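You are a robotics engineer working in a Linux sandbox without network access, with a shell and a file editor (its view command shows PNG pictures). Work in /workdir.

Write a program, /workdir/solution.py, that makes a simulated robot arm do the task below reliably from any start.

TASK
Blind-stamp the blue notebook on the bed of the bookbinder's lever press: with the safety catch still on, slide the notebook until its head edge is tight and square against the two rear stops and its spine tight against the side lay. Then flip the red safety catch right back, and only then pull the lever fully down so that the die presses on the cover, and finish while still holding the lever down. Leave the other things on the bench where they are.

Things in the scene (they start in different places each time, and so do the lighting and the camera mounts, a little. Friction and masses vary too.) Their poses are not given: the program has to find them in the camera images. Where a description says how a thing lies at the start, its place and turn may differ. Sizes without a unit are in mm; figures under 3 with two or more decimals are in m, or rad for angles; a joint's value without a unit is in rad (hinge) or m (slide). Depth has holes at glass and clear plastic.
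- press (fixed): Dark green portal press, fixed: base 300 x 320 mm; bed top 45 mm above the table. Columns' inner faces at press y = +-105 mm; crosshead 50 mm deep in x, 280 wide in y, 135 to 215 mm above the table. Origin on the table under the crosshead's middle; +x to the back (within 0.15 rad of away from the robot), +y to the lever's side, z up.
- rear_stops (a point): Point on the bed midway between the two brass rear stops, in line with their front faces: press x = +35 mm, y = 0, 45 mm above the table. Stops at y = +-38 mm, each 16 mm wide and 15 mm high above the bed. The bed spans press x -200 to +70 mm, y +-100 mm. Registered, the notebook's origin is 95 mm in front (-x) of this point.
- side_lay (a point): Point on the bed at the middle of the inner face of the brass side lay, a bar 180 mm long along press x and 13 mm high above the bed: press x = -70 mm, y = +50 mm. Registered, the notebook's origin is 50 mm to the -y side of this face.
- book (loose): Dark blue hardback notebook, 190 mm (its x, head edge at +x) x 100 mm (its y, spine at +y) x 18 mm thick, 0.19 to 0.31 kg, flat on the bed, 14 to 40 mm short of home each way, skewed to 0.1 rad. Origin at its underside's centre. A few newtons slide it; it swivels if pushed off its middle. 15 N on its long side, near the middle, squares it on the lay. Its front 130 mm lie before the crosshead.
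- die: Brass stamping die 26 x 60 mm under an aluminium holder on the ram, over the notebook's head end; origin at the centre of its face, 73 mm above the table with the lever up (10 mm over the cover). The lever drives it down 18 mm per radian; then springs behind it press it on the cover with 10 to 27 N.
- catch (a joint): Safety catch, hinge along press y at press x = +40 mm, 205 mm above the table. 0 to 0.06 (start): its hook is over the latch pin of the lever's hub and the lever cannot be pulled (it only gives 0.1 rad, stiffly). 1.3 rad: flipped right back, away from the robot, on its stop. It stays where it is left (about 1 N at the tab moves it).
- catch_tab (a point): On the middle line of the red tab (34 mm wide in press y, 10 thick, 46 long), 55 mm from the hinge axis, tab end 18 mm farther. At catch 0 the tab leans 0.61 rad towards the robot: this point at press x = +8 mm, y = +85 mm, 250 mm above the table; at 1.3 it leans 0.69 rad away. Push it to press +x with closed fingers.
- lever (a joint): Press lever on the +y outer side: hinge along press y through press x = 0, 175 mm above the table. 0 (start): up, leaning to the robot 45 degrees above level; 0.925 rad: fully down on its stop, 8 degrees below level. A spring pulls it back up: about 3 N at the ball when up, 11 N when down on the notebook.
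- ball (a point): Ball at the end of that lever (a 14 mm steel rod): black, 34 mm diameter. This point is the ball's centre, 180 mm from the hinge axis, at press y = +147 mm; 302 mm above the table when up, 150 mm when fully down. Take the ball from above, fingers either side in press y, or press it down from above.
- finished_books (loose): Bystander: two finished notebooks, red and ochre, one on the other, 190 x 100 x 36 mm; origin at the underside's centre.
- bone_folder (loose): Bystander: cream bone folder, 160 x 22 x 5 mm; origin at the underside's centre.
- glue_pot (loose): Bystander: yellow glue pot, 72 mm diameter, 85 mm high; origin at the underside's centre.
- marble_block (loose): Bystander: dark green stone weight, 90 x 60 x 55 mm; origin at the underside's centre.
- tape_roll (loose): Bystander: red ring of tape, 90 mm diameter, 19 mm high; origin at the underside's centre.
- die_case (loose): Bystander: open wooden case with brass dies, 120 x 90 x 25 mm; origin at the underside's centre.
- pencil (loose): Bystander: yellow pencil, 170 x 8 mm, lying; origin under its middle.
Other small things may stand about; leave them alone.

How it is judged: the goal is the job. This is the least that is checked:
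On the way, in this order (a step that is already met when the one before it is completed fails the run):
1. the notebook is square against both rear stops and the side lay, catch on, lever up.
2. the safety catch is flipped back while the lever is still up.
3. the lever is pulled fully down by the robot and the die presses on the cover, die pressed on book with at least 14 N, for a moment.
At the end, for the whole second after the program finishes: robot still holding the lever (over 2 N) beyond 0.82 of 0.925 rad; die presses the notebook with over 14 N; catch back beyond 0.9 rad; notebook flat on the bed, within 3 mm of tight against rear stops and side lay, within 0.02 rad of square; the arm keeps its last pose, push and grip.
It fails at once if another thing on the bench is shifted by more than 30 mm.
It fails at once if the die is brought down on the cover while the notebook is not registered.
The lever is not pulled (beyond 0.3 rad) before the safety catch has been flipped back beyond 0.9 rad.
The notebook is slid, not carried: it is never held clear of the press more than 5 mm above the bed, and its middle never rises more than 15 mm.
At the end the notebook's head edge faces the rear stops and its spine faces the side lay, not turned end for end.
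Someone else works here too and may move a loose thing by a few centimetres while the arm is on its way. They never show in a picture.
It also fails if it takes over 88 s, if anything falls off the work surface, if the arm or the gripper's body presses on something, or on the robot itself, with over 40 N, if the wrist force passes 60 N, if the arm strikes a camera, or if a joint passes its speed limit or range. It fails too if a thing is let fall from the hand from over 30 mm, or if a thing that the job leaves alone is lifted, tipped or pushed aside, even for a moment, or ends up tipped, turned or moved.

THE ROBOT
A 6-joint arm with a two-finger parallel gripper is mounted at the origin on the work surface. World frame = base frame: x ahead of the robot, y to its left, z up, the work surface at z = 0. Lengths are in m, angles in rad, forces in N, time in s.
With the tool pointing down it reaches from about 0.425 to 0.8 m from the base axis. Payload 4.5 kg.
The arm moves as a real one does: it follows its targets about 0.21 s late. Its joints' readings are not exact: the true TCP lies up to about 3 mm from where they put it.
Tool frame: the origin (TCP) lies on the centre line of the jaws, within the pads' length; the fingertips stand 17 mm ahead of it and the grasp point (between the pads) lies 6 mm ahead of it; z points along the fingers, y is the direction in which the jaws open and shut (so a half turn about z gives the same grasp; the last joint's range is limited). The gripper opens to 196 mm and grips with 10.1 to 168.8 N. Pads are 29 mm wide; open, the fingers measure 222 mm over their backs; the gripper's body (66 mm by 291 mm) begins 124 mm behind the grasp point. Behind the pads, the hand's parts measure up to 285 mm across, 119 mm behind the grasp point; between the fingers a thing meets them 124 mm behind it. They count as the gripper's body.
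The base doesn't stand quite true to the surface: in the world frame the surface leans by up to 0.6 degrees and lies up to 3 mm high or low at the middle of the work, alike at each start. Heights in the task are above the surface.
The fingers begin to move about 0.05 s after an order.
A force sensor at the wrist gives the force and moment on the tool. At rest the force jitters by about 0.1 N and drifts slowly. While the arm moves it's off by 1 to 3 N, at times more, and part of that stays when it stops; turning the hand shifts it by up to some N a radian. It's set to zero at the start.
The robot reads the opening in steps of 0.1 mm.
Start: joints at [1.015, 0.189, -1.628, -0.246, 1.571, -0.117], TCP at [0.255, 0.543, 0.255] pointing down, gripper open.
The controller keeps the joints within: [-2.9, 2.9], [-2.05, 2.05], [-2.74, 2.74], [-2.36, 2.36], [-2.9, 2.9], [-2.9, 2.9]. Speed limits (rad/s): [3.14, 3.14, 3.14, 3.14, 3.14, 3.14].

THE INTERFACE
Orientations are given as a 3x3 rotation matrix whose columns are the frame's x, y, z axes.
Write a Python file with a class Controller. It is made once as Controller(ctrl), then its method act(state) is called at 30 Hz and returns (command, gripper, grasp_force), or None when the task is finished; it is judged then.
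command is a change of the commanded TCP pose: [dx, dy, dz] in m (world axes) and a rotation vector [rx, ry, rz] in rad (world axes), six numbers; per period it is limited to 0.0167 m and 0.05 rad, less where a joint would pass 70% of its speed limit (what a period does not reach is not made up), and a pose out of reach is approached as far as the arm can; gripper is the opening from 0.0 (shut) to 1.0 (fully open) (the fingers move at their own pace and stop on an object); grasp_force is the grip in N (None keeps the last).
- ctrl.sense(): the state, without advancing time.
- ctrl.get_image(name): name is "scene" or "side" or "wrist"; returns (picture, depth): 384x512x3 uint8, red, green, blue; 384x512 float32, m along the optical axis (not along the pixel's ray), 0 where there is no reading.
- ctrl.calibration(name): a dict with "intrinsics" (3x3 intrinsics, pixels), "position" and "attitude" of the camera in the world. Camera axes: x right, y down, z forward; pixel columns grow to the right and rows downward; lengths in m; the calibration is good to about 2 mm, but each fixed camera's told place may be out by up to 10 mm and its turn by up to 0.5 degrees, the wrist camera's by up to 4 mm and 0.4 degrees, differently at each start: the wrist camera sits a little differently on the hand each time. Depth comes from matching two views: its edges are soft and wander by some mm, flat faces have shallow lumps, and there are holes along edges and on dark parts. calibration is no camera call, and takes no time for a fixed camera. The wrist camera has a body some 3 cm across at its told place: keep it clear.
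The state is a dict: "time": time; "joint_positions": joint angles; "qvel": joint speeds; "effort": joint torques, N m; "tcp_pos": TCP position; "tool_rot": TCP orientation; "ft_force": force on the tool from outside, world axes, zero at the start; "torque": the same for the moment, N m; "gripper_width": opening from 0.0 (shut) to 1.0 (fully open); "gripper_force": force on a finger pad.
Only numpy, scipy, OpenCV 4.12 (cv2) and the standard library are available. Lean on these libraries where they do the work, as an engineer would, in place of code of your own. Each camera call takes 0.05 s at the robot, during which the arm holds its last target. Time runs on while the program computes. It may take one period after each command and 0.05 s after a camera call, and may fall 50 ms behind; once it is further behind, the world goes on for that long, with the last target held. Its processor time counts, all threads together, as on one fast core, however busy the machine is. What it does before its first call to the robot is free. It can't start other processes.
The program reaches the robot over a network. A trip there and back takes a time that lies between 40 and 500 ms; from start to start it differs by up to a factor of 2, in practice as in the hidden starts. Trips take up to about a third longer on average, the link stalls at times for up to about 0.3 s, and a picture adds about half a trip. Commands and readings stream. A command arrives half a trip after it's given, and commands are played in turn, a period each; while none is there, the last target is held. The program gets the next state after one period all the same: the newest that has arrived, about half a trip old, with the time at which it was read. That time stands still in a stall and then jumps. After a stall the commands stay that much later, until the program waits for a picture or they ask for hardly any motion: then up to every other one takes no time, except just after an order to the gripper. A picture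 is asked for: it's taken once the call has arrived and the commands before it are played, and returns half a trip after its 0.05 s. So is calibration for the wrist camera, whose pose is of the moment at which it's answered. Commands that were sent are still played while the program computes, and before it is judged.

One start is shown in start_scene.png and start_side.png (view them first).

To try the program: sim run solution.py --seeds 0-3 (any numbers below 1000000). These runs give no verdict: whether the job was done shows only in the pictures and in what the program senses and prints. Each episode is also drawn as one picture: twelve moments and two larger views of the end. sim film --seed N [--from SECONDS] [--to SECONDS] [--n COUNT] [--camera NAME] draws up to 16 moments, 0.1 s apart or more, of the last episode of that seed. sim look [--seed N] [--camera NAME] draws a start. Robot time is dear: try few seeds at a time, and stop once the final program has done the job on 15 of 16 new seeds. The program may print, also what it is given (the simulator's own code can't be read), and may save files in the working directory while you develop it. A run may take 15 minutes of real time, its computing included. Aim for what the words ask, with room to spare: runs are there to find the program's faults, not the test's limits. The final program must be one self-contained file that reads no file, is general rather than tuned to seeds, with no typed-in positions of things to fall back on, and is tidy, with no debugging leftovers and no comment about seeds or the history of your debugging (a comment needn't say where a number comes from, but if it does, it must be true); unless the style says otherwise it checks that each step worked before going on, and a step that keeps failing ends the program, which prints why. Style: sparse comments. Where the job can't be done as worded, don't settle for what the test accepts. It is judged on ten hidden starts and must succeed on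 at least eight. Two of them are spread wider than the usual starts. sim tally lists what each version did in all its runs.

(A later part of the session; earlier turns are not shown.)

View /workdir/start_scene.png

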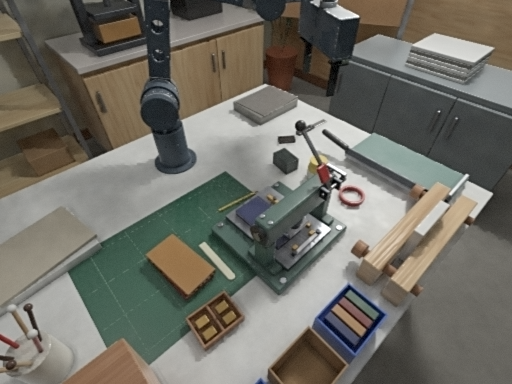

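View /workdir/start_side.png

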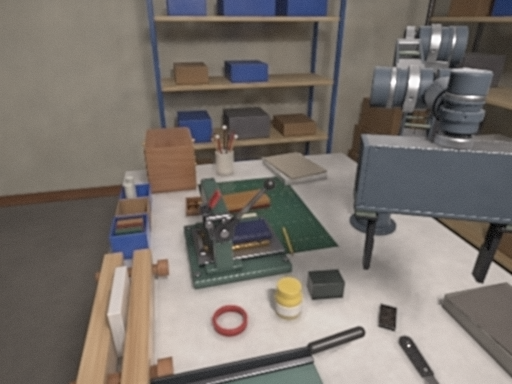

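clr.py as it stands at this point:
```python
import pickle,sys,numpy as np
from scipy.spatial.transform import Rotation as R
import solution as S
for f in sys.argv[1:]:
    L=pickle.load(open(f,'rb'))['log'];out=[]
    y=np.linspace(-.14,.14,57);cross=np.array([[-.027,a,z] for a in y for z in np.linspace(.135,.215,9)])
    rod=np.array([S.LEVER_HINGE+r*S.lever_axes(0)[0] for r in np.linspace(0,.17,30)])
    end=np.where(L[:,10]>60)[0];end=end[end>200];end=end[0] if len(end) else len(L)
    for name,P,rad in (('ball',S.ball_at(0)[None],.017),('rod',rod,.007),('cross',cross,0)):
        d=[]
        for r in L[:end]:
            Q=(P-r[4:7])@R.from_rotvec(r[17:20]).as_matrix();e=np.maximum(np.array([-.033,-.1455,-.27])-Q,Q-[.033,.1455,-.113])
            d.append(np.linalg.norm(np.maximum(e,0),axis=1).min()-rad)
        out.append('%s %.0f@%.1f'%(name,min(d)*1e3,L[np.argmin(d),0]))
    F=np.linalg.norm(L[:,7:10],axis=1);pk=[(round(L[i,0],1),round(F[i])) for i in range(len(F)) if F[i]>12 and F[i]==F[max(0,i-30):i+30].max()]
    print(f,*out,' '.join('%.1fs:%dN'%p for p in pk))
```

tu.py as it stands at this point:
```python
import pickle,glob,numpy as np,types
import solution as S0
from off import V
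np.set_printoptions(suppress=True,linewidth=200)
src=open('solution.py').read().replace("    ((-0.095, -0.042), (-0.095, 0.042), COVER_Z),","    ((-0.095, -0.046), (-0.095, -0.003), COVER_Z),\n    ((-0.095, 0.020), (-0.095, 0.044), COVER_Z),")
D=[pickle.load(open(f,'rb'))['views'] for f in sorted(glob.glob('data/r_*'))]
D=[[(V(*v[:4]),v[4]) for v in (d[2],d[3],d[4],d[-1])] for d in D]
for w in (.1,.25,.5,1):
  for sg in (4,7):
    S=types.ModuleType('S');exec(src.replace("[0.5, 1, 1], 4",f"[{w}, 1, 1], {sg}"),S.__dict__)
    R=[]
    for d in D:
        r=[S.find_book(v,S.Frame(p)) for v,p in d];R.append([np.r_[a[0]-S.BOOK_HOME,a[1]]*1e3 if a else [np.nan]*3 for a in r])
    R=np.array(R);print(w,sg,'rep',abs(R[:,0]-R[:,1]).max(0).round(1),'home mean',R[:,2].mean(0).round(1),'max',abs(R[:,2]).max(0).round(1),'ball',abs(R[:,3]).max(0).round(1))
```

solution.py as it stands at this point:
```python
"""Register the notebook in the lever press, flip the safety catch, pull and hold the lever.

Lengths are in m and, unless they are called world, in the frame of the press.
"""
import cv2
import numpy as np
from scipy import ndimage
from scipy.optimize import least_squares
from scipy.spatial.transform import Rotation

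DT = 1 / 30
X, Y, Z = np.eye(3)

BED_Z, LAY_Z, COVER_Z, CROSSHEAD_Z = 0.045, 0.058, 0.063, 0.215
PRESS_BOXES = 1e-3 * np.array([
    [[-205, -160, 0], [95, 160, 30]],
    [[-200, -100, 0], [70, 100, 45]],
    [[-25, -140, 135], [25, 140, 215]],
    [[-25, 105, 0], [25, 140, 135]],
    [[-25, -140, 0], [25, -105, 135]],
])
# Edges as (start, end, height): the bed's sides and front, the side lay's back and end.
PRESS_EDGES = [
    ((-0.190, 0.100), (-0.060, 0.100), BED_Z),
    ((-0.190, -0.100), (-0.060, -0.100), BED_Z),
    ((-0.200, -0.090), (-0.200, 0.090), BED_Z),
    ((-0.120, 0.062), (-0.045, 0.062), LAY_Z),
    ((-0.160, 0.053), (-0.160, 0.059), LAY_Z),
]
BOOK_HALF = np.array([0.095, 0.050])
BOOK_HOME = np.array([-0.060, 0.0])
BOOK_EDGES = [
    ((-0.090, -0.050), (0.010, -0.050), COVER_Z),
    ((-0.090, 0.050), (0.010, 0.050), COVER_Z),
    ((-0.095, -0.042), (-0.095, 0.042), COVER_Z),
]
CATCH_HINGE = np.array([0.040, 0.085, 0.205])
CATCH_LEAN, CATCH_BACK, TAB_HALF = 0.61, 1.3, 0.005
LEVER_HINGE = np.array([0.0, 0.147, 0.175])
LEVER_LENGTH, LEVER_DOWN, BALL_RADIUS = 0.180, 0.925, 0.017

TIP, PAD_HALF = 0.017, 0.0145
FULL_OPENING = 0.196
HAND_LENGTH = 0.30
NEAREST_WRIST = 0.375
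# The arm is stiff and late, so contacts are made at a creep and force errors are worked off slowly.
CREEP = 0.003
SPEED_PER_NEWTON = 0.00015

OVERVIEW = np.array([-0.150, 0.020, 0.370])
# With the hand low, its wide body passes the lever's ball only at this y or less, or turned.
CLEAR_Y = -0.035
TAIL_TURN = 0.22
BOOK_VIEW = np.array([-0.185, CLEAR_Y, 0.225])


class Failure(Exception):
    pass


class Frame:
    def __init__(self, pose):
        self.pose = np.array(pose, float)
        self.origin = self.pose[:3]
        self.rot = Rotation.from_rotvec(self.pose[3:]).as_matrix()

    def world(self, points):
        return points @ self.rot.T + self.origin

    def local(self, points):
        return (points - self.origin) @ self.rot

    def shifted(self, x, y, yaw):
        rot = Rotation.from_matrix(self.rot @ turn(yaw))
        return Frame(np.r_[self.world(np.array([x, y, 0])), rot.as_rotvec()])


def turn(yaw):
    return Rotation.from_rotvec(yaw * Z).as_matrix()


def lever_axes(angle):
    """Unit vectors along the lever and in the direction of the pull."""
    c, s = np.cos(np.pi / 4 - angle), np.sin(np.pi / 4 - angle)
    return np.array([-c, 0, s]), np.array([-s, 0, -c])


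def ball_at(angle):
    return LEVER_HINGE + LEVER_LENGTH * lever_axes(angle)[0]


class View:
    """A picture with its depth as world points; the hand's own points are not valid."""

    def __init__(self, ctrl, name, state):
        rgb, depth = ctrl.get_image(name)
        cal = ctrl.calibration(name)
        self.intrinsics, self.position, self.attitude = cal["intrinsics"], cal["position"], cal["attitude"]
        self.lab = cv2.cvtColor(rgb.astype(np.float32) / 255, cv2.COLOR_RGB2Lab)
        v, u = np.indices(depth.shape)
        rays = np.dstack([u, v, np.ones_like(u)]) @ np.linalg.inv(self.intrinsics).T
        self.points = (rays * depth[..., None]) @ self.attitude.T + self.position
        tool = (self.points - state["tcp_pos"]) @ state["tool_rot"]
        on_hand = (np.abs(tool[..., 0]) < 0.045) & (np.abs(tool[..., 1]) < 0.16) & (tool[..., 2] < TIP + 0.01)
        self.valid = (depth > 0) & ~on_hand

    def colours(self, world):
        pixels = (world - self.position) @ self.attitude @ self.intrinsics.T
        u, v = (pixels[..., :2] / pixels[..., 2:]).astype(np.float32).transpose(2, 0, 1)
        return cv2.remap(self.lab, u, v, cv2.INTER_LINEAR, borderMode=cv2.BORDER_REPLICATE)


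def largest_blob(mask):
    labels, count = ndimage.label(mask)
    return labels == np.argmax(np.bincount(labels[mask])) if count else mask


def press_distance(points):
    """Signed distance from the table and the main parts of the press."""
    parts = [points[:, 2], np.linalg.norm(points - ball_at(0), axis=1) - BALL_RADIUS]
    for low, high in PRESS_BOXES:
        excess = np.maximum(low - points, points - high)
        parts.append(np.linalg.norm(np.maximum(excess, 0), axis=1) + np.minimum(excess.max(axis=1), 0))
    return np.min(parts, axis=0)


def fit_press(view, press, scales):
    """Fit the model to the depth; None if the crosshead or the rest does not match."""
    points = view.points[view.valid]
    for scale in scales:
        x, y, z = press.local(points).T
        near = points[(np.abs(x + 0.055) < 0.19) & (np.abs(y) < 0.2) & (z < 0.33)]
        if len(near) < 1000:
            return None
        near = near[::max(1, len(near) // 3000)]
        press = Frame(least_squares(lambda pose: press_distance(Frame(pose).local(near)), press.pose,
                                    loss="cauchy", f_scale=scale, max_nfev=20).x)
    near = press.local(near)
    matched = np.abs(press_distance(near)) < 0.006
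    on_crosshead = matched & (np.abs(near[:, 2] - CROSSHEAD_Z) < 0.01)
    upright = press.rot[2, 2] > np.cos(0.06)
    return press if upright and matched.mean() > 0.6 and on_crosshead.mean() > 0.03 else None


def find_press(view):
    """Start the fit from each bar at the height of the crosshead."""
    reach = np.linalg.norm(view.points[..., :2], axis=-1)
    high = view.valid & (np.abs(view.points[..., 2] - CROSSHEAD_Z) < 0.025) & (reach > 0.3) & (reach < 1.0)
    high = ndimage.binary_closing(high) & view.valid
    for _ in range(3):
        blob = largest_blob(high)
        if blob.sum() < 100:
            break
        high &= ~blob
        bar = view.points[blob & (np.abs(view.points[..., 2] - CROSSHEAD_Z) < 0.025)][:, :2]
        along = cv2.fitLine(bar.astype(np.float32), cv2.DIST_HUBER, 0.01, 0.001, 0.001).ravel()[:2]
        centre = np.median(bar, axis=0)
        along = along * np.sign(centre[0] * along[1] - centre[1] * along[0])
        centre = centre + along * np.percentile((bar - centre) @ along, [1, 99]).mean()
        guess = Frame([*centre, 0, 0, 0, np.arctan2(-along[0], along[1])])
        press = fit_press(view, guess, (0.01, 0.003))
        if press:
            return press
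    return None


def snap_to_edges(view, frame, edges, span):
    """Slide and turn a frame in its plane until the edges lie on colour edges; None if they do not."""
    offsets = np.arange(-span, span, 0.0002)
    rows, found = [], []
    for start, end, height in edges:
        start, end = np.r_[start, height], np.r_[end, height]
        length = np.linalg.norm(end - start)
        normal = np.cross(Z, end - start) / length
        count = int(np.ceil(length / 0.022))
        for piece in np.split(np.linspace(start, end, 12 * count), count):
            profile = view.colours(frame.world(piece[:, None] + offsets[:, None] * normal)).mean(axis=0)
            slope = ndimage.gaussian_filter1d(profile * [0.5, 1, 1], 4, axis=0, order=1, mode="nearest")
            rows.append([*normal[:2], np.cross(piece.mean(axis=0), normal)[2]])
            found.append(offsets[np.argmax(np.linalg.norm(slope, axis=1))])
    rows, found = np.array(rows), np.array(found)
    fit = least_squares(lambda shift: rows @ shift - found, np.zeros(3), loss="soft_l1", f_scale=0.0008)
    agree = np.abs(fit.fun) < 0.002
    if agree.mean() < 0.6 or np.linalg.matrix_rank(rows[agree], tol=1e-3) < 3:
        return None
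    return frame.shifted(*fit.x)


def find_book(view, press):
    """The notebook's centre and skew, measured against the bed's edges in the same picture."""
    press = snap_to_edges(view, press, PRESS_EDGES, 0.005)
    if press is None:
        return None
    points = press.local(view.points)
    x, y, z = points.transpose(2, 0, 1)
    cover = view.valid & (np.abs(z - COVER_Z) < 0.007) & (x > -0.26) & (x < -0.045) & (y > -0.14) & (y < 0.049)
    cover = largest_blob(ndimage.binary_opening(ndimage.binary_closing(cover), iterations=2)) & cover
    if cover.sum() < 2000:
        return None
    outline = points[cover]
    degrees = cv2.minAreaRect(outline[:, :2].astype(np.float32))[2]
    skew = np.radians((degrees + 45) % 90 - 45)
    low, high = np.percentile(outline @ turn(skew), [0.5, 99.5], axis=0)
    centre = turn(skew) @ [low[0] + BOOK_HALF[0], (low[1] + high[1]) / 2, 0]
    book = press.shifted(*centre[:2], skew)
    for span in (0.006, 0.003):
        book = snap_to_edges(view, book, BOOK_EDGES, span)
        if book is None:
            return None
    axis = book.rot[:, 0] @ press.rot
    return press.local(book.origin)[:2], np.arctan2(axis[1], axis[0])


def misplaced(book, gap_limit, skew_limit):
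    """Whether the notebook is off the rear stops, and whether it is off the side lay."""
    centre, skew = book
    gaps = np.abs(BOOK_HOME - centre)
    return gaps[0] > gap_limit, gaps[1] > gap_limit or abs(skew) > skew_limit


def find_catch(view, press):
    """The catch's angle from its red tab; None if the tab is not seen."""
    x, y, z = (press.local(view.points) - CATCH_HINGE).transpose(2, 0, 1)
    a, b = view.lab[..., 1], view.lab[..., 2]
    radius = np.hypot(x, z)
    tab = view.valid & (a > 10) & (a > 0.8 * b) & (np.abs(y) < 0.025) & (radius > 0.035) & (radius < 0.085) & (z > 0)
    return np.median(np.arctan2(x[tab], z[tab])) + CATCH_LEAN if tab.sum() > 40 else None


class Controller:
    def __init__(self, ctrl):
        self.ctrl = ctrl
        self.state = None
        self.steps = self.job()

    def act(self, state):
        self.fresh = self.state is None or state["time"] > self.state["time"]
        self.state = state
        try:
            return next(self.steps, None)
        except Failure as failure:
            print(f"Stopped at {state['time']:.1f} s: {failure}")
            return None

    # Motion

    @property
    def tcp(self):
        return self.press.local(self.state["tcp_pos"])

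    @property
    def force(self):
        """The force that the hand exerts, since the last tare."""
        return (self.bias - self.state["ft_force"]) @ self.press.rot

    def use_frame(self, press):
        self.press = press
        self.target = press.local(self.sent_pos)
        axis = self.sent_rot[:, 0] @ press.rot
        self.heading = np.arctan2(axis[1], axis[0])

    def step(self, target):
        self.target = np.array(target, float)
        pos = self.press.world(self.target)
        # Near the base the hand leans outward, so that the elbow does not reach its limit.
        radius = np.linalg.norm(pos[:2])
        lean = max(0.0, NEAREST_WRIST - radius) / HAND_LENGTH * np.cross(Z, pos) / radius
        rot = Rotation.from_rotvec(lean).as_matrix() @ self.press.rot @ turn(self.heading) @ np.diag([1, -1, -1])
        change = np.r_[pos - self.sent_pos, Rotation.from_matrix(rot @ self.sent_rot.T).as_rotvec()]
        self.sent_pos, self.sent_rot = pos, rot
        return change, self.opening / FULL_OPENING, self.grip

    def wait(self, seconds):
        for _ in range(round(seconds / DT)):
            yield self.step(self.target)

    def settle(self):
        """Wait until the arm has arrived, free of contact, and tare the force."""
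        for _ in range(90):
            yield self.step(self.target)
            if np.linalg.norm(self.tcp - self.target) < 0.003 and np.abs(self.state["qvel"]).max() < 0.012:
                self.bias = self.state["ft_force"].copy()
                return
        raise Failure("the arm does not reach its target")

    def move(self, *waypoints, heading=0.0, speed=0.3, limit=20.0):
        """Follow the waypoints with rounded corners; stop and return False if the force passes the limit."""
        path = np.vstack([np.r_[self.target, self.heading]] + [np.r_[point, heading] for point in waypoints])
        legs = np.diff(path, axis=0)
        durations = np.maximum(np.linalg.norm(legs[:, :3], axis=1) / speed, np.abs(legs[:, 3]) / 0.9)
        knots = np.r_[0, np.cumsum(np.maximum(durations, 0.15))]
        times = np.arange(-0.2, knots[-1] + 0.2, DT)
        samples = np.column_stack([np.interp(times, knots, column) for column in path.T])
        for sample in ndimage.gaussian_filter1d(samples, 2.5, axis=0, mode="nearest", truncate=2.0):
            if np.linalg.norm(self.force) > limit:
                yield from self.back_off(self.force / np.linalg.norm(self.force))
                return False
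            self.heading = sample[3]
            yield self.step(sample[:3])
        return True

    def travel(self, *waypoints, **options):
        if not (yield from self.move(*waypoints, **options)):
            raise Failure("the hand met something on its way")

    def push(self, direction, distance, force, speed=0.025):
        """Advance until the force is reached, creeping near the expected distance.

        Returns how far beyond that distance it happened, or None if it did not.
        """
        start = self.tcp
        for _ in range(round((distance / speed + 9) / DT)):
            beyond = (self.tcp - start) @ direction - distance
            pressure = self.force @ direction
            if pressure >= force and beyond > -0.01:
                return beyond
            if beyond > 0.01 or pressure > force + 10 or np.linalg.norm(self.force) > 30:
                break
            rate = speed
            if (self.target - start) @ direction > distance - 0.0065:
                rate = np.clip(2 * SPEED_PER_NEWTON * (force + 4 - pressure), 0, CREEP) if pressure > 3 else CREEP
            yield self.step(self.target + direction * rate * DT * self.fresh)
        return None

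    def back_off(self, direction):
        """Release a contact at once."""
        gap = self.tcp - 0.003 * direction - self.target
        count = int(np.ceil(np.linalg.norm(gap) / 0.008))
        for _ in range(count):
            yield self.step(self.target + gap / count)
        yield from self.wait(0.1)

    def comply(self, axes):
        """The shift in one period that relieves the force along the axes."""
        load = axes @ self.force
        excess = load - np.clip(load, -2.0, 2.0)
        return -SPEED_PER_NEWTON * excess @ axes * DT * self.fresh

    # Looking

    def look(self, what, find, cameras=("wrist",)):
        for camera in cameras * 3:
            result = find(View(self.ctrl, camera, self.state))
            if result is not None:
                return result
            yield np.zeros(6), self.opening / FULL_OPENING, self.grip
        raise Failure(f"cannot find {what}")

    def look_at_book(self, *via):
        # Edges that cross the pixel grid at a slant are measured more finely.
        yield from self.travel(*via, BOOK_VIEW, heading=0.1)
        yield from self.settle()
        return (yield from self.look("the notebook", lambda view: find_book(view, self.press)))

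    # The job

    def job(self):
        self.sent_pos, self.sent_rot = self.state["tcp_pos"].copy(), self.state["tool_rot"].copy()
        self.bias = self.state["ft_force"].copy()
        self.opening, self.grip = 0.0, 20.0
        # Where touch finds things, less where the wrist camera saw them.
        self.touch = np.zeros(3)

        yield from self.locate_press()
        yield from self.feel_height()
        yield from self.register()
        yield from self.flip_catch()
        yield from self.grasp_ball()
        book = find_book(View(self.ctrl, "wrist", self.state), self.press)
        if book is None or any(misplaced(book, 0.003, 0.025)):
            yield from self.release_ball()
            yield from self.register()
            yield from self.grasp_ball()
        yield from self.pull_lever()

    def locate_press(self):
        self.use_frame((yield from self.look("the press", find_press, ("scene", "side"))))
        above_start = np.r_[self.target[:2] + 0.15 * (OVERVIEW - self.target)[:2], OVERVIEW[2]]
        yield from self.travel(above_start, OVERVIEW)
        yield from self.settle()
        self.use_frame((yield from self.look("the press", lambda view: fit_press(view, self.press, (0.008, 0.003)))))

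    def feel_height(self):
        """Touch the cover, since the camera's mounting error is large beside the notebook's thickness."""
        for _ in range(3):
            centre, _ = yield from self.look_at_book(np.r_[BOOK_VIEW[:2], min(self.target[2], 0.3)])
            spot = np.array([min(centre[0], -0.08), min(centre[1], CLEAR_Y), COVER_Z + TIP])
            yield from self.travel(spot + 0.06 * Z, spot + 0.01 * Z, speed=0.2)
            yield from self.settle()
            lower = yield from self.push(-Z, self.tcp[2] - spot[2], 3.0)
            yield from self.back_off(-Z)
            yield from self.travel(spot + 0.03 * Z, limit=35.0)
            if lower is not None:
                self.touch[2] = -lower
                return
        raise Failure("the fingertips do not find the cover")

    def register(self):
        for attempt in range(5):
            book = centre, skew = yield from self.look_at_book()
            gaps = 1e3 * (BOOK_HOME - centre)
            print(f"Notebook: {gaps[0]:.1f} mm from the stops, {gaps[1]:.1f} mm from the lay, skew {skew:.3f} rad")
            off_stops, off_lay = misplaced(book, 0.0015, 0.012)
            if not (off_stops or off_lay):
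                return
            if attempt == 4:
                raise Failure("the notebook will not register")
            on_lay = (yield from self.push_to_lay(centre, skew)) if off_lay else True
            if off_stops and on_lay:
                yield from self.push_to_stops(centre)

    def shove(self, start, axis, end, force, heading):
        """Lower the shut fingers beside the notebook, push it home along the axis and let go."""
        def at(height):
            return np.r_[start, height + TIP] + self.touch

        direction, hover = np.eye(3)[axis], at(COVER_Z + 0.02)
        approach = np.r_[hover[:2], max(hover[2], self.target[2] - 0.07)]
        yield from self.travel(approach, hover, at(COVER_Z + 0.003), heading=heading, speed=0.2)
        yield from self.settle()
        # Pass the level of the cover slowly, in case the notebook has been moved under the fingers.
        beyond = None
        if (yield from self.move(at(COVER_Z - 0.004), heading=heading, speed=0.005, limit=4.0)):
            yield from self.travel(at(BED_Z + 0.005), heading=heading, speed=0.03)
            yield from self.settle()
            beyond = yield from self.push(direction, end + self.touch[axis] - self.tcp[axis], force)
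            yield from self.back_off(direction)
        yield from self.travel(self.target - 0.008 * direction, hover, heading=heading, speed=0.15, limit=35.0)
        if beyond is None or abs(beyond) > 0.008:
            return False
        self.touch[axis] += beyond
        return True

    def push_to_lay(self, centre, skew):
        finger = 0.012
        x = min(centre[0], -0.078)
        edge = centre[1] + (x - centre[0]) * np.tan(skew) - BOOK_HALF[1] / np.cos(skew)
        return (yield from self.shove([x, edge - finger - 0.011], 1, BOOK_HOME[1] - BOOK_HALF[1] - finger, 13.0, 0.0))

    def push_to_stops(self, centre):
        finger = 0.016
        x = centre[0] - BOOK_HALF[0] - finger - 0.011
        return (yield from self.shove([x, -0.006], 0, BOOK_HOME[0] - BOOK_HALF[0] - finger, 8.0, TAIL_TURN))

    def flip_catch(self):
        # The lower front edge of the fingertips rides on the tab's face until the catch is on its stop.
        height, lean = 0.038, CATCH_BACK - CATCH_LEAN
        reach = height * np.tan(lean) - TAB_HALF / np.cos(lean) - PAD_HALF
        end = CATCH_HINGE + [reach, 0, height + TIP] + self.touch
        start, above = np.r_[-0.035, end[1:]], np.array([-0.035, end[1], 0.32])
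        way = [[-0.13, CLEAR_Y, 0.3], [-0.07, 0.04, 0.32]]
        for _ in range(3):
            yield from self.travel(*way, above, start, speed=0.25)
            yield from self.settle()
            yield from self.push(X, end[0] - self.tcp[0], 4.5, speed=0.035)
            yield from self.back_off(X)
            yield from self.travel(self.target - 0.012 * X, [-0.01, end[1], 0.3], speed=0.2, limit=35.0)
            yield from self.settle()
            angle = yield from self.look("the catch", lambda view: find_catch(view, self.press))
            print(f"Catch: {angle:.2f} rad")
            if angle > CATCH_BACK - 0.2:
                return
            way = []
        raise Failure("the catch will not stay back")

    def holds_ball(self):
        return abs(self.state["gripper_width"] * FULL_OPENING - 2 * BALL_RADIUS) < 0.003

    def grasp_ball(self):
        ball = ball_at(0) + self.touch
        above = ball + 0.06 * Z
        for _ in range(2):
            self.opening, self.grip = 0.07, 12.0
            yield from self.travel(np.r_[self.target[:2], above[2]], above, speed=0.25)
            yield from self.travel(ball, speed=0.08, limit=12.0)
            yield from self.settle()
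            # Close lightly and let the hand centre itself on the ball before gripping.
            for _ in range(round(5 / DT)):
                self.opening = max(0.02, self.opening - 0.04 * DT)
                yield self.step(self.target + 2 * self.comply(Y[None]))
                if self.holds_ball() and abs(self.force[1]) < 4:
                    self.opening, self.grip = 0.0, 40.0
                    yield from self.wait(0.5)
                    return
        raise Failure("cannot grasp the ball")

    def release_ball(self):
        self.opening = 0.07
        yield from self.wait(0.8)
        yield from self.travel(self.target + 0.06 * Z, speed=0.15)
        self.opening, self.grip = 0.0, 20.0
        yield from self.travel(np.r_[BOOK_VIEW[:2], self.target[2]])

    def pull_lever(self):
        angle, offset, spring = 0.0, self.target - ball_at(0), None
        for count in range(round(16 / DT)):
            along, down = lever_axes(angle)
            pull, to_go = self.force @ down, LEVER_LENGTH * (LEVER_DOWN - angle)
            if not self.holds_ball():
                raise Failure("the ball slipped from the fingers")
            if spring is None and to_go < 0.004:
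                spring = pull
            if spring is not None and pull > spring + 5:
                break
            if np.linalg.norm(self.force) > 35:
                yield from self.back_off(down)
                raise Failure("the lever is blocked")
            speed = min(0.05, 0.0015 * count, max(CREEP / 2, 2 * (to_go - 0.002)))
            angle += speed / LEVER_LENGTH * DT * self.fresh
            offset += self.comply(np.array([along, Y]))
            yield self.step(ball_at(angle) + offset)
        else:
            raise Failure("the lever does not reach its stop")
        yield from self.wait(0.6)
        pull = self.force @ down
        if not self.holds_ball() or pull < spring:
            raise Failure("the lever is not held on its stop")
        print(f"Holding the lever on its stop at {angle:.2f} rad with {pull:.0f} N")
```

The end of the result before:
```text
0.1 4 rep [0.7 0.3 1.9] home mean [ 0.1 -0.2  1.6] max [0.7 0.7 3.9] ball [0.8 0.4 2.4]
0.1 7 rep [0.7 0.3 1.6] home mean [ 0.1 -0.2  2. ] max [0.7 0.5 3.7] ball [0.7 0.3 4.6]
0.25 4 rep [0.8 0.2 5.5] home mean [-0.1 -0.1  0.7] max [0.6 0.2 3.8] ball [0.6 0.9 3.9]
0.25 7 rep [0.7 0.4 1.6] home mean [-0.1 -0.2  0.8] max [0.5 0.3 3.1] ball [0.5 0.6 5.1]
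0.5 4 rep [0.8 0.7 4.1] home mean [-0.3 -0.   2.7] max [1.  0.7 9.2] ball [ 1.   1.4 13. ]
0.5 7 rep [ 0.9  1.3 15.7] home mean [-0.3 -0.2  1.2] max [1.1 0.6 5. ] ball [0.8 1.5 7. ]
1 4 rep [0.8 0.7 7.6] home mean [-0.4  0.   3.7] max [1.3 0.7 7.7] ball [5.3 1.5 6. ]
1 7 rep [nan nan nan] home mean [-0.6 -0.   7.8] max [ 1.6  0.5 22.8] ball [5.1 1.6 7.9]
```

```bash
cd /workdir; python3 - <<'E'
s=open('solution.py').read()
def rep(a,b):
    global s
    assert s.count(a)==1,a
    s=s.replace(a,b)
rep("    ((-0.095, -0.042), (-0.095, 0.042), COVER_Z),","    ((-0.095, -0.046), (-0.095, -0.003), COVER_Z),\n    ((-0.095, 0.020), (-0.095, 0.044), COVER_Z),")
rep("BOOK_EDGES = [","# Fore edge, spine, and the tail on either side of the ribbon.\nBOOK_EDGES = [")
rep("profile * [0.5, 1, 1], 4,","profile * LAB_WEIGHTS, 6,")
rep("CATCH_HINGE =","# Lightness counts for little, so that shadows do not pass for edges.\nLAB_WEIGHTS = np.array([0.2, 1, 1])\nCATCH_HINGE =")
rep('''    press = snap_to_edges(view, press, PRESS_EDGES, 0.005)
    if press is None:
        return None
''','''    press = snap_to_edges(view, press, PRESS_EDGES, 0.005) or press
''')
rep("TAIL_TURN = 0.22","TAIL_TURN = 0.3")
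rep("finger = 0.016","finger = 0.017")
rep("distance - 0.0065","distance - 0.0075")
rep("if beyond is None or abs(beyond) > 0.008:","if beyond is None:")
rep("max(CREEP / 2,","max(0.4 * CREEP,")
rep("pull > spring + 5","pull > spring + 4.5")
rep('''        change = np.r_[pos - self.sent_pos, Rotation.from_matrix(rot @ self.sent_rot.T).as_rotvec()]
        self.sent_pos, self.sent_rot = pos, rot
''','''        change = np.r_[pos - self.sent_pos, Rotation.from_matrix(rot @ self.sent_rot.T).as_rotvec()]
        change /= max(1.0, np.linalg.norm(change[:3]) / MAX_SHIFT, np.linalg.norm(change[3:]) / MAX_TURN)
        self.sent_pos = self.sent_pos + change[:3]
        self.sent_rot = Rotation.from_rotvec(change[3:]).as_matrix() @ self.sent_rot
''')
rep("DT = 1 / 30\n","DT, MAX_SHIFT, MAX_TURN = 1 / 30, 0.016, 0.048\n")
rep('''        self.state = None
''','''        self.state, self.fresh = None, True
''')
open('solution.py','w').write(s)
E
cat > fault.py <<'E'
_fb2=find_book;CALLS=[0]
def find_book(v,p):
    r=_fb2(v,p);CALLS[0]+=1;k=CALLS[0]
    mode=0 if p.pose[0]<.55 else 1 if p.pose[0]<.6 else 2
    if mode==0 and k==2: print('  FAULT x');return r[0]+[.035,0],r[1]
    if mode==1 and k==2: print('  FAULT y');return r[0]+[0,.035],r[1]
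    if mode==2 and k==2: print('  FAULT far');return r[0]+[-.035,-.02],r[1]
    if mode==2 and k==4: print('  FAULT ball');return None
    return r
E
mkdir -p old; mv data/r_* data/l_* old; cat solution.py dev_tail.py fault.py > dev.py; sim run dev.py --seeds 5,6,8; python3 clr.py data/r_*
```

```text
seed 5: ran (69.96 s, 0.47 s of it while the program computed)
  peaks (forces smoothed over 0.04 s; joint_speed as a share of its limit): {'wrist_N': 21.66, 'joint_speed': 0.31}
  printed:
      book [-29.4 -30.4] -0.09
      push [-0. -0. -1.] t 8.1-10.5 beyond -2.2 F [ 1.7 -0.3 -3.6] peak 3.1
      book [-29.  -30.6] -0.09
      FAULT far
    Notebook: 64.0 mm from the stops, 50.6 mm from the lay, skew -0.090 rad
      push [0. 1. 0.] t 17.6-23.4 beyond 0.3 F [-3.9 13.  -0.4] peak 13.5
      push [1. 0. 0.] t 29.4-33.3 beyond -4.3 F [ 8.1  0.4 -6.4] peak 9.1
      book [-0.4 -0.3] 0.0
    Notebook: 0.4 mm from the stops, 0.3 mm from the lay, skew 0.000 rad
      push [1. 0. 0.] t 38.4-43.1 beyond 0.4 F [ 4.5  0.2 -1.4] peak 12.7
    Catch: 1.18 rad
      book [-0.3 -0.1] 0.002
      FAULT ball
      book [-0.3 -0.2] 0.0
    Notebook: 0.3 mm from the stops, 0.2 mm from the lay, skew 0.000 rad
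      touch [-4.3  0.3  2.2] t 58.3833 ball y 147.3
    Holding the lever on its stop at 0.94 rad with 19 N
    data/r_648_-2.pkl [ 0.649 -0.003 -0.004  0.003  0.002 -0.075] minq3 -2.58
seed 6: ran (67.19 s, 0.42 s of it while the program computed)
  peaks (forces smoothed over 0.04 s; joint_speed as a share of its limit): {'wrist_N': 23.51, 'joint_speed': 0.38}
  printed:
      book [-13.6 -23.6] -0.035
      push [-0. -0. -1.] t 8.1-12.2 beyond 2.2 F [ 1.6 -0.2 -3.8] peak 3.4
      book [-13.4 -23.6] -0.035
      FAULT y
    Notebook: 13.4 mm from the stops, -11.4 mm from the lay, skew -0.035 rad
      book [-12.6 -23.6] -0.035
    Notebook: 12.6 mm from the stops, 23.6 mm from the lay, skew -0.035 rad
      push [0. 1. 0.] t 25.5-30.4 beyond 0.4 F [-1.2 13.1  0.5] peak 12.9
      push [1. 0. 0.] t 36.1-39.7 beyond 0.0 F [ 8.2  0.6 -6.2] peak 9.2
      book [ 0.5 -0.2] -0.001
    Notebook: -0.5 mm from the stops, 0.2 mm from the lay, skew -0.001 rad
      push [1. 0. 0.] t 44.6-49.9 beyond 0.1 F [ 5.3  0.2 -1.6] peak 6.0
    Catch: 1.19 rad
      book [0.4 0. ] -0.002
      touch [ 0.   0.4 -2.2] t 55.7417 ball y 147.4
    Holding the lever on its stop at 0.94 rad with 21 N
    data/r_571_34.pkl [ 0.572  0.035  0.     0.006  0.006 -0.043] minq3 -2.64
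seed 8: ran (66.93 s, 0.49 s of it while the program computed)
  peaks (forces smoothed over 0.04 s; joint_speed as a share of its limit): {'wrist_N': 26.37, 'joint_speed': 0.47}
  printed:
      book [-16.1 -29.8] -0.024
      push [-0. -0. -1.] t 8.2-12.0 beyond 1.0 F [ 1.1 -0.5 -3.1] peak 1.0
      book [-15.4 -29.9] -0.026
      FAULT x
    Notebook: -19.6 mm from the stops, 29.9 mm from the lay, skew -0.026 rad
      push [0. 1. 0.] t 19.4-24.5 beyond 0.3 F [-0.7 13.   0.9] peak 12.9
      book [-15.3  -0.1] -0.001
    Notebook: 15.3 mm from the stops, 0.1 mm from the lay, skew -0.001 rad
      push [1. 0. 0.] t 35.9-39.7 beyond 0.7 F [ 8.3 -0.3 -4.4] peak 8.3
      book [-0.2 -0.2] 0.003
    Notebook: 0.2 mm from the stops, 0.2 mm from the lay, skew 0.003 rad
      push [1. 0. 0.] t 44.4-48.9 beyond -0.9 F [ 4.5  0.4 -1.6] peak 5.1
    Catch: 1.19 rad
      book [0.3 0.3] 0.002
      touch [ 0.7  0.3 -1. ] t 54.875 ball y 147.3
    Holding the lever on its stop at 0.94 rad with 24 N
    data/r_536_66.pkl [ 0.536  0.067 -0.001  0.001  0.004  0.075] minq3 -2.64
seed 5 drawn, picture: /workdir/pics/film_22_5.png
seed 6 drawn, picture: /workdir/pics/film_22_6.png
seed 8 drawn, picture: /workdir/pics/film_22_8.png
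3 run
data/r_536_66.pkl ball 14@26.7 rod 28@13.5 cross 17@25.6 24.7s:14N 39.8s:13N 39.8s:13N 39.8s:13N 39.8s:13N 39.8s:13N 55.4s:16N 65.6s:27N
data/r_571_34.pkl ball 17@13.8 rod 27@13.7 cross 17@18.3 18.3s:14N 30.5s:14N 39.8s:15N 50.1s:13N 56.5s:14N 65.7s:24N
data/r_648_-2.pkl ball 17@12.1 rod 28@12.0 cross 29@10.7 23.5s:14N 33.4s:14N 39.0s:13N 58.8s:16N 68.6s:22N
```

```bash
cd /workdir; sed -i 's/4.5, speed=0.035)/4.5)/; s/on its stop at {angle:.2f} rad with/on its stop with/; s/def push(self, direction, distance, force, speed=0.025):/def push(self, direction, distance, force):/; s/(distance \/ speed + 9)/(distance \/ SLIDE + 9)/; s/            rate = speed$/            rate = SLIDE/; s/^CREEP = 0.003/SLIDE, CREEP = 0.025, 0.003/' solution.py; sed -n '1,70p;195,345p' solution.py; sim run solution.py --seeds 100-107
```

```text
"""Register the notebook in the lever press, flip the safety catch, pull and hold the lever.

Lengths are in m and, unless they are called world, in the frame of the press.
"""
import cv2
import numpy as np
from scipy import ndimage
from scipy.optimize import least_squares
from scipy.spatial.transform import Rotation

DT, MAX_SHIFT, MAX_TURN = 1 / 30, 0.016, 0.048
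X, Y, Z = np.eye(3)

BED_Z, LAY_Z, COVER_Z, CROSSHEAD_Z = 0.045, 0.058, 0.063, 0.215
PRESS_BOXES = 1e-3 * np.array([
    [[-205, -160, 0], [95, 160, 30]],
    [[-200, -100, 0], [70, 100, 45]],
    [[-25, -140, 135], [25, 140, 215]],
    [[-25, 105, 0], [25, 140, 135]],
    [[-25, -140, 0], [25, -105, 135]],
])
# Edges as (start, end, height): the bed's sides and front, the side lay's back and end.
PRESS_EDGES = [
    ((-0.190, 0.100), (-0.060, 0.100), BED_Z),
    ((-0.190, -0.100), (-0.060, -0.100), BED_Z),
    ((-0.200, -0.090), (-0.200, 0.090), BED_Z),
    ((-0.120, 0.062), (-0.045, 0.062), LAY_Z),
    ((-0.160, 0.053), (-0.160, 0.059), LAY_Z),
]
BOOK_HALF = np.array([0.095, 0.050])
BOOK_HOME = np.array([-0.060, 0.0])
# Fore edge, spine, and the tail on either side of the ribbon.
BOOK_EDGES = [
    ((-0.090, -0.050), (0.010, -0.050), COVER_Z),
    ((-0.090, 0.050), (0.010, 0.050), COVER_Z),
    ((-0.095, -0.046), (-0.095, -0.003), COVER_Z),
    ((-0.095, 0.020), (-0.095, 0.044), COVER_Z),
]
# Lightness counts for little, so that shadows do not pass for edges.
LAB_WEIGHTS = np.array([0.2, 1, 1])
CATCH_HINGE = np.array([0.040, 0.085, 0.205])
CATCH_LEAN, CATCH_BACK, TAB_HALF = 0.61, 1.3, 0.005
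LEVER_HINGE = np.array([0.0, 0.147, 0.175])
LEVER_LENGTH, LEVER_DOWN, BALL_RADIUS = 0.180, 0.925, 0.017

TIP, PAD_HALF = 0.017, 0.0145
FULL_OPENING = 0.196
HAND_LENGTH = 0.30
NEAREST_WRIST = 0.375
# The arm is stiff and late, so contacts are made at a creep and force errors are worked off slowly.
SLIDE, CREEP = 0.025, 0.003
SPEED_PER_NEWTON = 0.00015

OVERVIEW = np.array([-0.150, 0.020, 0.370])
# With the hand low, its wide body passes the lever's ball only at this y or less, or turned.
CLEAR_Y = -0.035
TAIL_TURN = 0.3
BOOK_VIEW = np.array([-0.185, CLEAR_Y, 0.225])


class Failure(Exception):
    pass


class Frame:
    def __init__(self, pose):
        self.pose = np.array(pose, float)
        self.origin = self.pose[:3]
        self.rot = Rotation.from_rotvec(self.pose[3:]).as_matrix()

    press = snap_to_edges(view, press, PRESS_EDGES, 0.005) or press
    points = press.local(view.points)
    x, y, z = points.transpose(2, 0, 1)
    cover = view.valid & (np.abs(z - COVER_Z) < 0.007) & (x > -0.26) & (x < -0.045) & (y > -0.14) & (y < 0.049)
    cover = largest_blob(ndimage.binary_opening(ndimage.binary_closing(cover), iterations=2)) & cover
    if cover.sum() < 2000:
        return None
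    outline = points[cover]
    degrees = cv2.minAreaRect(outline[:, :2].astype(np.float32))[2]
    skew = np.radians((degrees + 45) % 90 - 45)
    low, high = np.percentile(outline @ turn(skew), [0.5, 99.5], axis=0)
    centre = turn(skew) @ [low[0] + BOOK_HALF[0], (low[1] + high[1]) / 2, 0]
    book = press.shifted(*centre[:2], skew)
    for span in (0.006, 0.003):
        book = snap_to_edges(view, book, BOOK_EDGES, span)
        if book is None:
            return None
    axis = book.rot[:, 0] @ press.rot
    return press.local(book.origin)[:2], np.arctan2(axis[1], axis[0])


def misplaced(book, gap_limit, skew_limit):
    """Whether the notebook is off the rear stops, and whether it is off the side lay."""
    centre, skew = book
    gaps = np.abs(BOOK_HOME - centre)
    return gaps[0] > gap_limit, gaps[1] > gap_limit or abs(skew) > skew_limit


def find_catch(view, press):
    """The catch's angle from its red tab; None if the tab is not seen."""
    x, y, z = (press.local(view.points) - CATCH_HINGE).transpose(2, 0, 1)
    a, b = view.lab[..., 1], view.lab[..., 2]
    radius = np.hypot(x, z)
    tab = view.valid & (a > 10) & (a > 0.8 * b) & (np.abs(y) < 0.025) & (radius > 0.035) & (radius < 0.085) & (z > 0)
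    return np.median(np.arctan2(x[tab], z[tab])) + CATCH_LEAN if tab.sum() > 40 else None


class Controller:
    def __init__(self, ctrl):
        self.ctrl = ctrl
        self.state, self.fresh = None, True
        self.steps = self.job()

    def act(self, state):
        self.fresh = self.state is None or state["time"] > self.state["time"]
        self.state = state
        try:
            return next(self.steps, None)
        except Failure as failure:
            print(f"Stopped at {state['time']:.1f} s: {failure}")
            return None

    # Motion

    @property
    def tcp(self):
        return self.press.local(self.state["tcp_pos"])

    @property
    def force(self):
        """The force that the hand exerts, since the last tare."""
        return (self.bias - self.state["ft_force"]) @ self.press.rot

    def use_frame(self, press):
        self.press = press
        self.target = press.local(self.sent_pos)
        axis = self.sent_rot[:, 0] @ press.rot
        self.heading = np.arctan2(axis[1], axis[0])

    def step(self, target):
        self.target = np.array(target, float)
        pos = self.press.world(self.target)
        # Near the base the hand leans outward, so that the elbow does not reach its limit.
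        radius = np.linalg.norm(pos[:2])
        lean = max(0.0, NEAREST_WRIST - radius) / HAND_LENGTH * np.cross(Z, pos) / radius
        rot = Rotation.from_rotvec(lean).as_matrix() @ self.press.rot @ turn(self.heading) @ np.diag([1, -1, -1])
        change = np.r_[pos - self.sent_pos, Rotation.from_matrix(rot @ self.sent_rot.T).as_rotvec()]
        change /= max(1.0, np.linalg.norm(change[:3]) / MAX_SHIFT, np.linalg.norm(change[3:]) / MAX_TURN)
        self.sent_pos = self.sent_pos + change[:3]
        self.sent_rot = Rotation.from_rotvec(change[3:]).as_matrix() @ self.sent_rot
        return change, self.opening / FULL_OPENING, self.grip

    def wait(self, seconds):
        for _ in range(round(seconds / DT)):
            yield self.step(self.target)

    def settle(self):
        """Wait until the arm has arrived, free of contact, and tare the force."""
        for _ in range(90):
            yield self.step(self.target)
            if np.linalg.norm(self.tcp - self.target) < 0.003 and np.abs(self.state["qvel"]).max() < 0.012:
                self.bias = self.state["ft_force"].copy()
                return
        raise Failure("the arm does not reach its target")

    def move(self, *waypoints, heading=0.0, speed=0.3, limit=20.0):
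        """Follow the waypoints with rounded corners; stop and return False if the force passes the limit."""
        path = np.vstack([np.r_[self.target, self.heading]] + [np.r_[point, heading] for point in waypoints])
        legs = np.diff(path, axis=0)
        durations = np.maximum(np.linalg.norm(legs[:, :3], axis=1) / speed, np.abs(legs[:, 3]) / 0.9)
        knots = np.r_[0, np.cumsum(np.maximum(durations, 0.15))]
        times = np.arange(-0.2, knots[-1] + 0.2, DT)
        samples = np.column_stack([np.interp(times, knots, column) for column in path.T])
        for sample in ndimage.gaussian_filter1d(samples, 2.5, axis=0, mode="nearest", truncate=2.0):
            if np.linalg.norm(self.force) > limit:
                yield from self.back_off(self.force / np.linalg.norm(self.force))
                return False
            self.heading = sample[3]
            yield self.step(sample[:3])
        return True

    def travel(self, *waypoints, **options):
        if not (yield from self.move(*waypoints, **options)):
            raise Failure("the hand met something on its way")

    def push(self, direction, distance, force):
        """Advance until the force is reached, creeping near the expected distance.

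        Returns how far beyond that distance it happened, or None if it did not.
        """
        start = self.tcp
        for _ in range(round((distance / SLIDE + 9) / DT)):
            beyond = (self.tcp - start) @ direction - distance
            pressure = self.force @ direction
            if pressure >= force and beyond > -0.01:
                return beyond
            if beyond > 0.01 or pressure > force + 10 or np.linalg.norm(self.force) > 30:
                break
            rate = SLIDE
            if (self.target - start) @ direction > distance - 0.0075:
                rate = np.clip(2 * SPEED_PER_NEWTON * (force + 4 - pressure), 0, CREEP) if pressure > 3 else CREEP
            yield self.step(self.target + direction * rate * DT * self.fresh)
        return None

    def back_off(self, direction):
        """Release a contact at once."""
        gap = self.tcp - 0.003 * direction - self.target
        count = int(np.ceil(np.linalg.norm(gap) / 0.008))
        for _ in range(count):
            yield self.step(self.target + gap / count)
        yield from self.wait(0.1)

    def comply(self, axes):
        """The shift in one period that relieves the force along the axes."""
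        load = axes @ self.force
        excess = load - np.clip(load, -2.0, 2.0)
        return -SPEED_PER_NEWTON * excess @ axes * DT * self.fresh

    # Looking

    def look(self, what, find, cameras=("wrist",)):
seed 100: ran (62.62 s, 0.56 s of it while the program computed)
  peaks (forces smoothed over 0.04 s; joint_speed as a share of its limit): {'wrist_N': 22.47, 'joint_speed': 0.37}
  printed:
    Notebook: 14.0 mm from the stops, 24.3 mm from the lay, skew 0.083 rad
    Notebook: 0.1 mm from the stops, 0.1 mm from the lay, skew 0.001 rad
    Catch: 1.19 rad
    Holding the lever on its stop with 20 N
seed 101: ran (62.32 s, 0.4 s of it while the program computed)
  peaks (forces smoothed over 0.04 s; joint_speed as a share of its limit): {'wrist_N': 24.7, 'joint_speed': 0.35}
  printed:
    Notebook: 24.5 mm from the stops, 16.3 mm from the lay, skew -0.029 rad
    Notebook: 0.1 mm from the stops, 0.1 mm from the lay, skew -0.001 rad
    Catch: 1.19 rad
    Holding the lever on its stop with 22 N
seed 102: ran (59.81 s, 0.44 s of it while the program computed)
  peaks (forces smoothed over 0.04 s; joint_speed as a share of its limit): {'wrist_N': 26.53, 'joint_speed': 0.33}
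  printed:
    Notebook: 18.8 mm from the stops, 27.8 mm from the lay, skew 0.015 rad
    Notebook: 0.5 mm from the stops, 0.2 mm from the lay, skew 0.001 rad
    Catch: 1.19 rad
    Holding the lever on its stop with 23 N
seed 103: ran (63.23 s, 0.48 s of it while the program computed)
  peaks (forces smoothed over 0.04 s; joint_speed as a share of its limit): {'wrist_N': 23.49, 'joint_speed': 0.34}
  printed:
    Notebook: 15.6 mm from the stops, 37.5 mm from the lay, skew 0.027 rad
    Notebook: -0.5 mm from the stops, 0.3 mm from the lay, skew -0.005 rad
    Catch: 1.19 rad
    Holding the lever on its stop with 21 N
seed 104: ran (63.59 s, 0.49 s of it while the program computed)
  peaks (forces smoothed over 0.04 s; joint_speed as a share of its limit): {'wrist_N': 24.53, 'joint_speed': 0.36}
  printed:
    Notebook: 23.7 mm from the stops, 20.5 mm from the lay, skew -0.019 rad
    Notebook: 0.3 mm from the stops, 0.5 mm from the lay, skew -0.002 rad
    Catch: 1.19 rad
    Holding the lever on its stop with 22 N
seed 105: ran (62.21 s, 0.49 s of it while the program computed)
  peaks (forces smoothed over 0.04 s; joint_speed as a share of its limit): {'wrist_N': 22.18, 'joint_speed': 0.36}
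  printed:
    Notebook: 23.8 mm from the stops, 34.5 mm from the lay, skew 0.011 rad
    Notebook: 0.7 mm from the stops, 0.1 mm from the lay, skew 0.002 rad
    Catch: 1.19 rad
    Holding the lever on its stop with 20 N
seed 106: ran (62.38 s, 0.42 s of it while the program computed)
  peaks (forces smoothed over 0.04 s; joint_speed as a share of its limit): {'wrist_N': 25.18, 'joint_speed': 0.35}
  printed:
    Notebook: 16.0 mm from the stops, 37.7 mm from the lay, skew 0.066 rad
    Notebook: 0.4 mm from the stops, 0.2 mm from the lay, skew 0.000 rad
    Catch: 1.19 rad
    Holding the lever on its stop with 22 N
seed 107: ran (60.95 s, 0.5 s of it while the program computed)
  peaks (forces smoothed over 0.04 s; joint_speed as a share of its limit): {'wrist_N': 23.66, 'joint_speed': 0.34}
  printed:
    Notebook: 21.1 mm from the stops, 38.3 mm from the lay, skew 0.099 rad
    Notebook: -0.6 mm from the stops, 0.3 mm from the lay, skew -0.001 rad
    Catch: 1.19 rad
    Holding the lever on its stop with 22 N
seed 100 drawn, picture: /workdir/pics/film_30_100.png
seed 101 drawn, picture: /workdir/pics/film_30_101.png
seed 102 drawn, picture: /workdir/pics/film_30_102.png
seed 103 drawn, picture: /workdir/pics/film_30_103.png
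seed 104 drawn, picture: /workdir/pics/film_30_104.png
seed 105 drawn, picture: /workdir/pics/film_30_105.png
seed 106 drawn, picture: /workdir/pics/film_30_106.png
seed 107 drawn, picture: /workdir/pics/film_30_107.png
8 run
```

```bash
cd /workdir; sim run solution.py --seeds 108-115 | grep -v drawn; sim tally
```

View /workdir/pics/film_30_107.png

```text
seed 108: ran (61.67 s, 0.42 s of it while the program computed)
  peaks (forces smoothed over 0.04 s; joint_speed as a share of its limit): {'wrist_N': 22.55, 'joint_speed': 0.36}
  printed:
    Notebook: 26.0 mm from the stops, 38.2 mm from the lay, skew 0.078 rad
    Notebook: 0.3 mm from the stops, 0.4 mm from the lay, skew 0.001 rad
    Catch: 1.19 rad
    Holding the lever on its stop with 20 N
seed 109: ran (64.45 s, 0.52 s of it while the program computed)
  peaks (forces smoothed over 0.04 s; joint_speed as a share of its limit): {'wrist_N': 21.45, 'joint_speed': 0.33}
  printed:
    Notebook: 20.1 mm from the stops, 34.8 mm from the lay, skew -0.002 rad
    Notebook: -0.0 mm from the stops, 0.3 mm from the lay, skew -0.000 rad
    Catch: 1.18 rad
    Holding the lever on its stop with 19 N
seed 110: ran (62.25 s, 0.5 s of it while the program computed)
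  peaks (forces smoothed over 0.04 s; joint_speed as a share of its limit): {'wrist_N': 25.47, 'joint_speed': 0.33}
  printed:
    Notebook: 26.0 mm from the stops, 17.3 mm from the lay, skew 0.038 rad
    Notebook: 0.5 mm from the stops, 0.1 mm from the lay, skew -0.001 rad
    Catch: 1.20 rad
    Holding the lever on its stop with 23 N
seed 111: ran (61.38 s, 0.45 s of it while the program computed)
  peaks (forces smoothed over 0.04 s; joint_speed as a share of its limit): {'wrist_N': 25.36, 'joint_speed': 0.34}
  printed:
    Notebook: 17.2 mm from the stops, 37.4 mm from the lay, skew 0.091 rad
    Notebook: 0.1 mm from the stops, 0.2 mm from the lay, skew -0.001 rad
    Catch: 1.19 rad
    Holding the lever on its stop with 23 N
seed 112: ran (10.55 s, 0.64 s of it while the program computed)
  peaks (forces smoothed over 0.04 s; joint_speed as a share of its limit): {'wrist_N': 2.54, 'joint_speed': 0.36}
  printed:
    Stopped at 9.2 s: cannot find the notebook
seed 113: ran (60.92 s, 0.43 s of it while the program computed)
  peaks (forces smoothed over 0.04 s; joint_speed as a share of its limit): {'wrist_N': 24.43, 'joint_speed': 0.35}
  printed:
    Notebook: 21.7 mm from the stops, 14.2 mm from the lay, skew -0.066 rad
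    Notebook: -0.5 mm from the stops, 0.2 mm from the lay, skew -0.000 rad
    Catch: 1.19 rad
    Holding the lever on its stop with 22 N
seed 114: ran (60.05 s, 0.5 s of it while the program computed)
  peaks (forces smoothed over 0.04 s; joint_speed as a share of its limit): {'wrist_N': 21.95, 'joint_speed': 0.34}
  printed:
    Notebook: 20.1 mm from the stops, 23.3 mm from the lay, skew 0.005 rad
    Notebook: 0.1 mm from the stops, 0.4 mm from the lay, skew -0.004 rad
    Catch: 1.20 rad
    Holding the lever on its stop with 20 N
seed 115: ran (58.04 s, 0.42 s of it while the program computed)
  peaks (forces smoothed over 0.04 s; joint_speed as a share of its limit): {'wrist_N': 26.29, 'joint_speed': 0.34}
  printed:
    Notebook: 29.7 mm from the stops, 37.4 mm from the lay, skew -0.022 rad
    Notebook: 0.2 mm from the stops, 0.4 mm from the lay, skew -0.001 rad
    Catch: 1.19 rad
    Holding the lever on its stop with 24 N
8 run
version 1, cap.py: 6 runs, on seeds 0-5; peak wrist force 0 N, highest fall 0 mm, largest shift of a thing to be left alone 0 mm
version 2, ex.py: 2 runs, on seeds 0-1; peak wrist force 2 N, highest fall 0 mm, largest shift of a thing to be left alone 0 mm
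version 3, dev.py: 1 runs, on seeds 0; peak wrist force 60 N, highest fall 0 mm, largest shift of a thing to be left alone 0 mm
version 4, dev.py: 1 runs, on seeds 0; peak wrist force 60 N, highest fall 0 mm, largest shift of a thing to be left alone 0 mm
version 5, dev.py: 3 runs, on seeds 0-2; peak wrist force 26 N, highest fall 0 mm, largest shift of a thing to be left alone 0 mm
version 6, dev.py: 6 runs, on seeds 3-8; peak wrist force 33 N, highest fall 0 mm, largest shift of a thing to be left alone 0 mm
version 7, dev.py: 3 runs, on seeds 5-6,8; peak wrist force 26 N, highest fall 0 mm, largest shift of a thing to be left alone 0 mm
version 8, solution.py as it stands: 16 runs, on seeds 100-115; peak wrist force 26 N, highest fall 0 mm, largest shift of a thing to be left alone 0 mm
```

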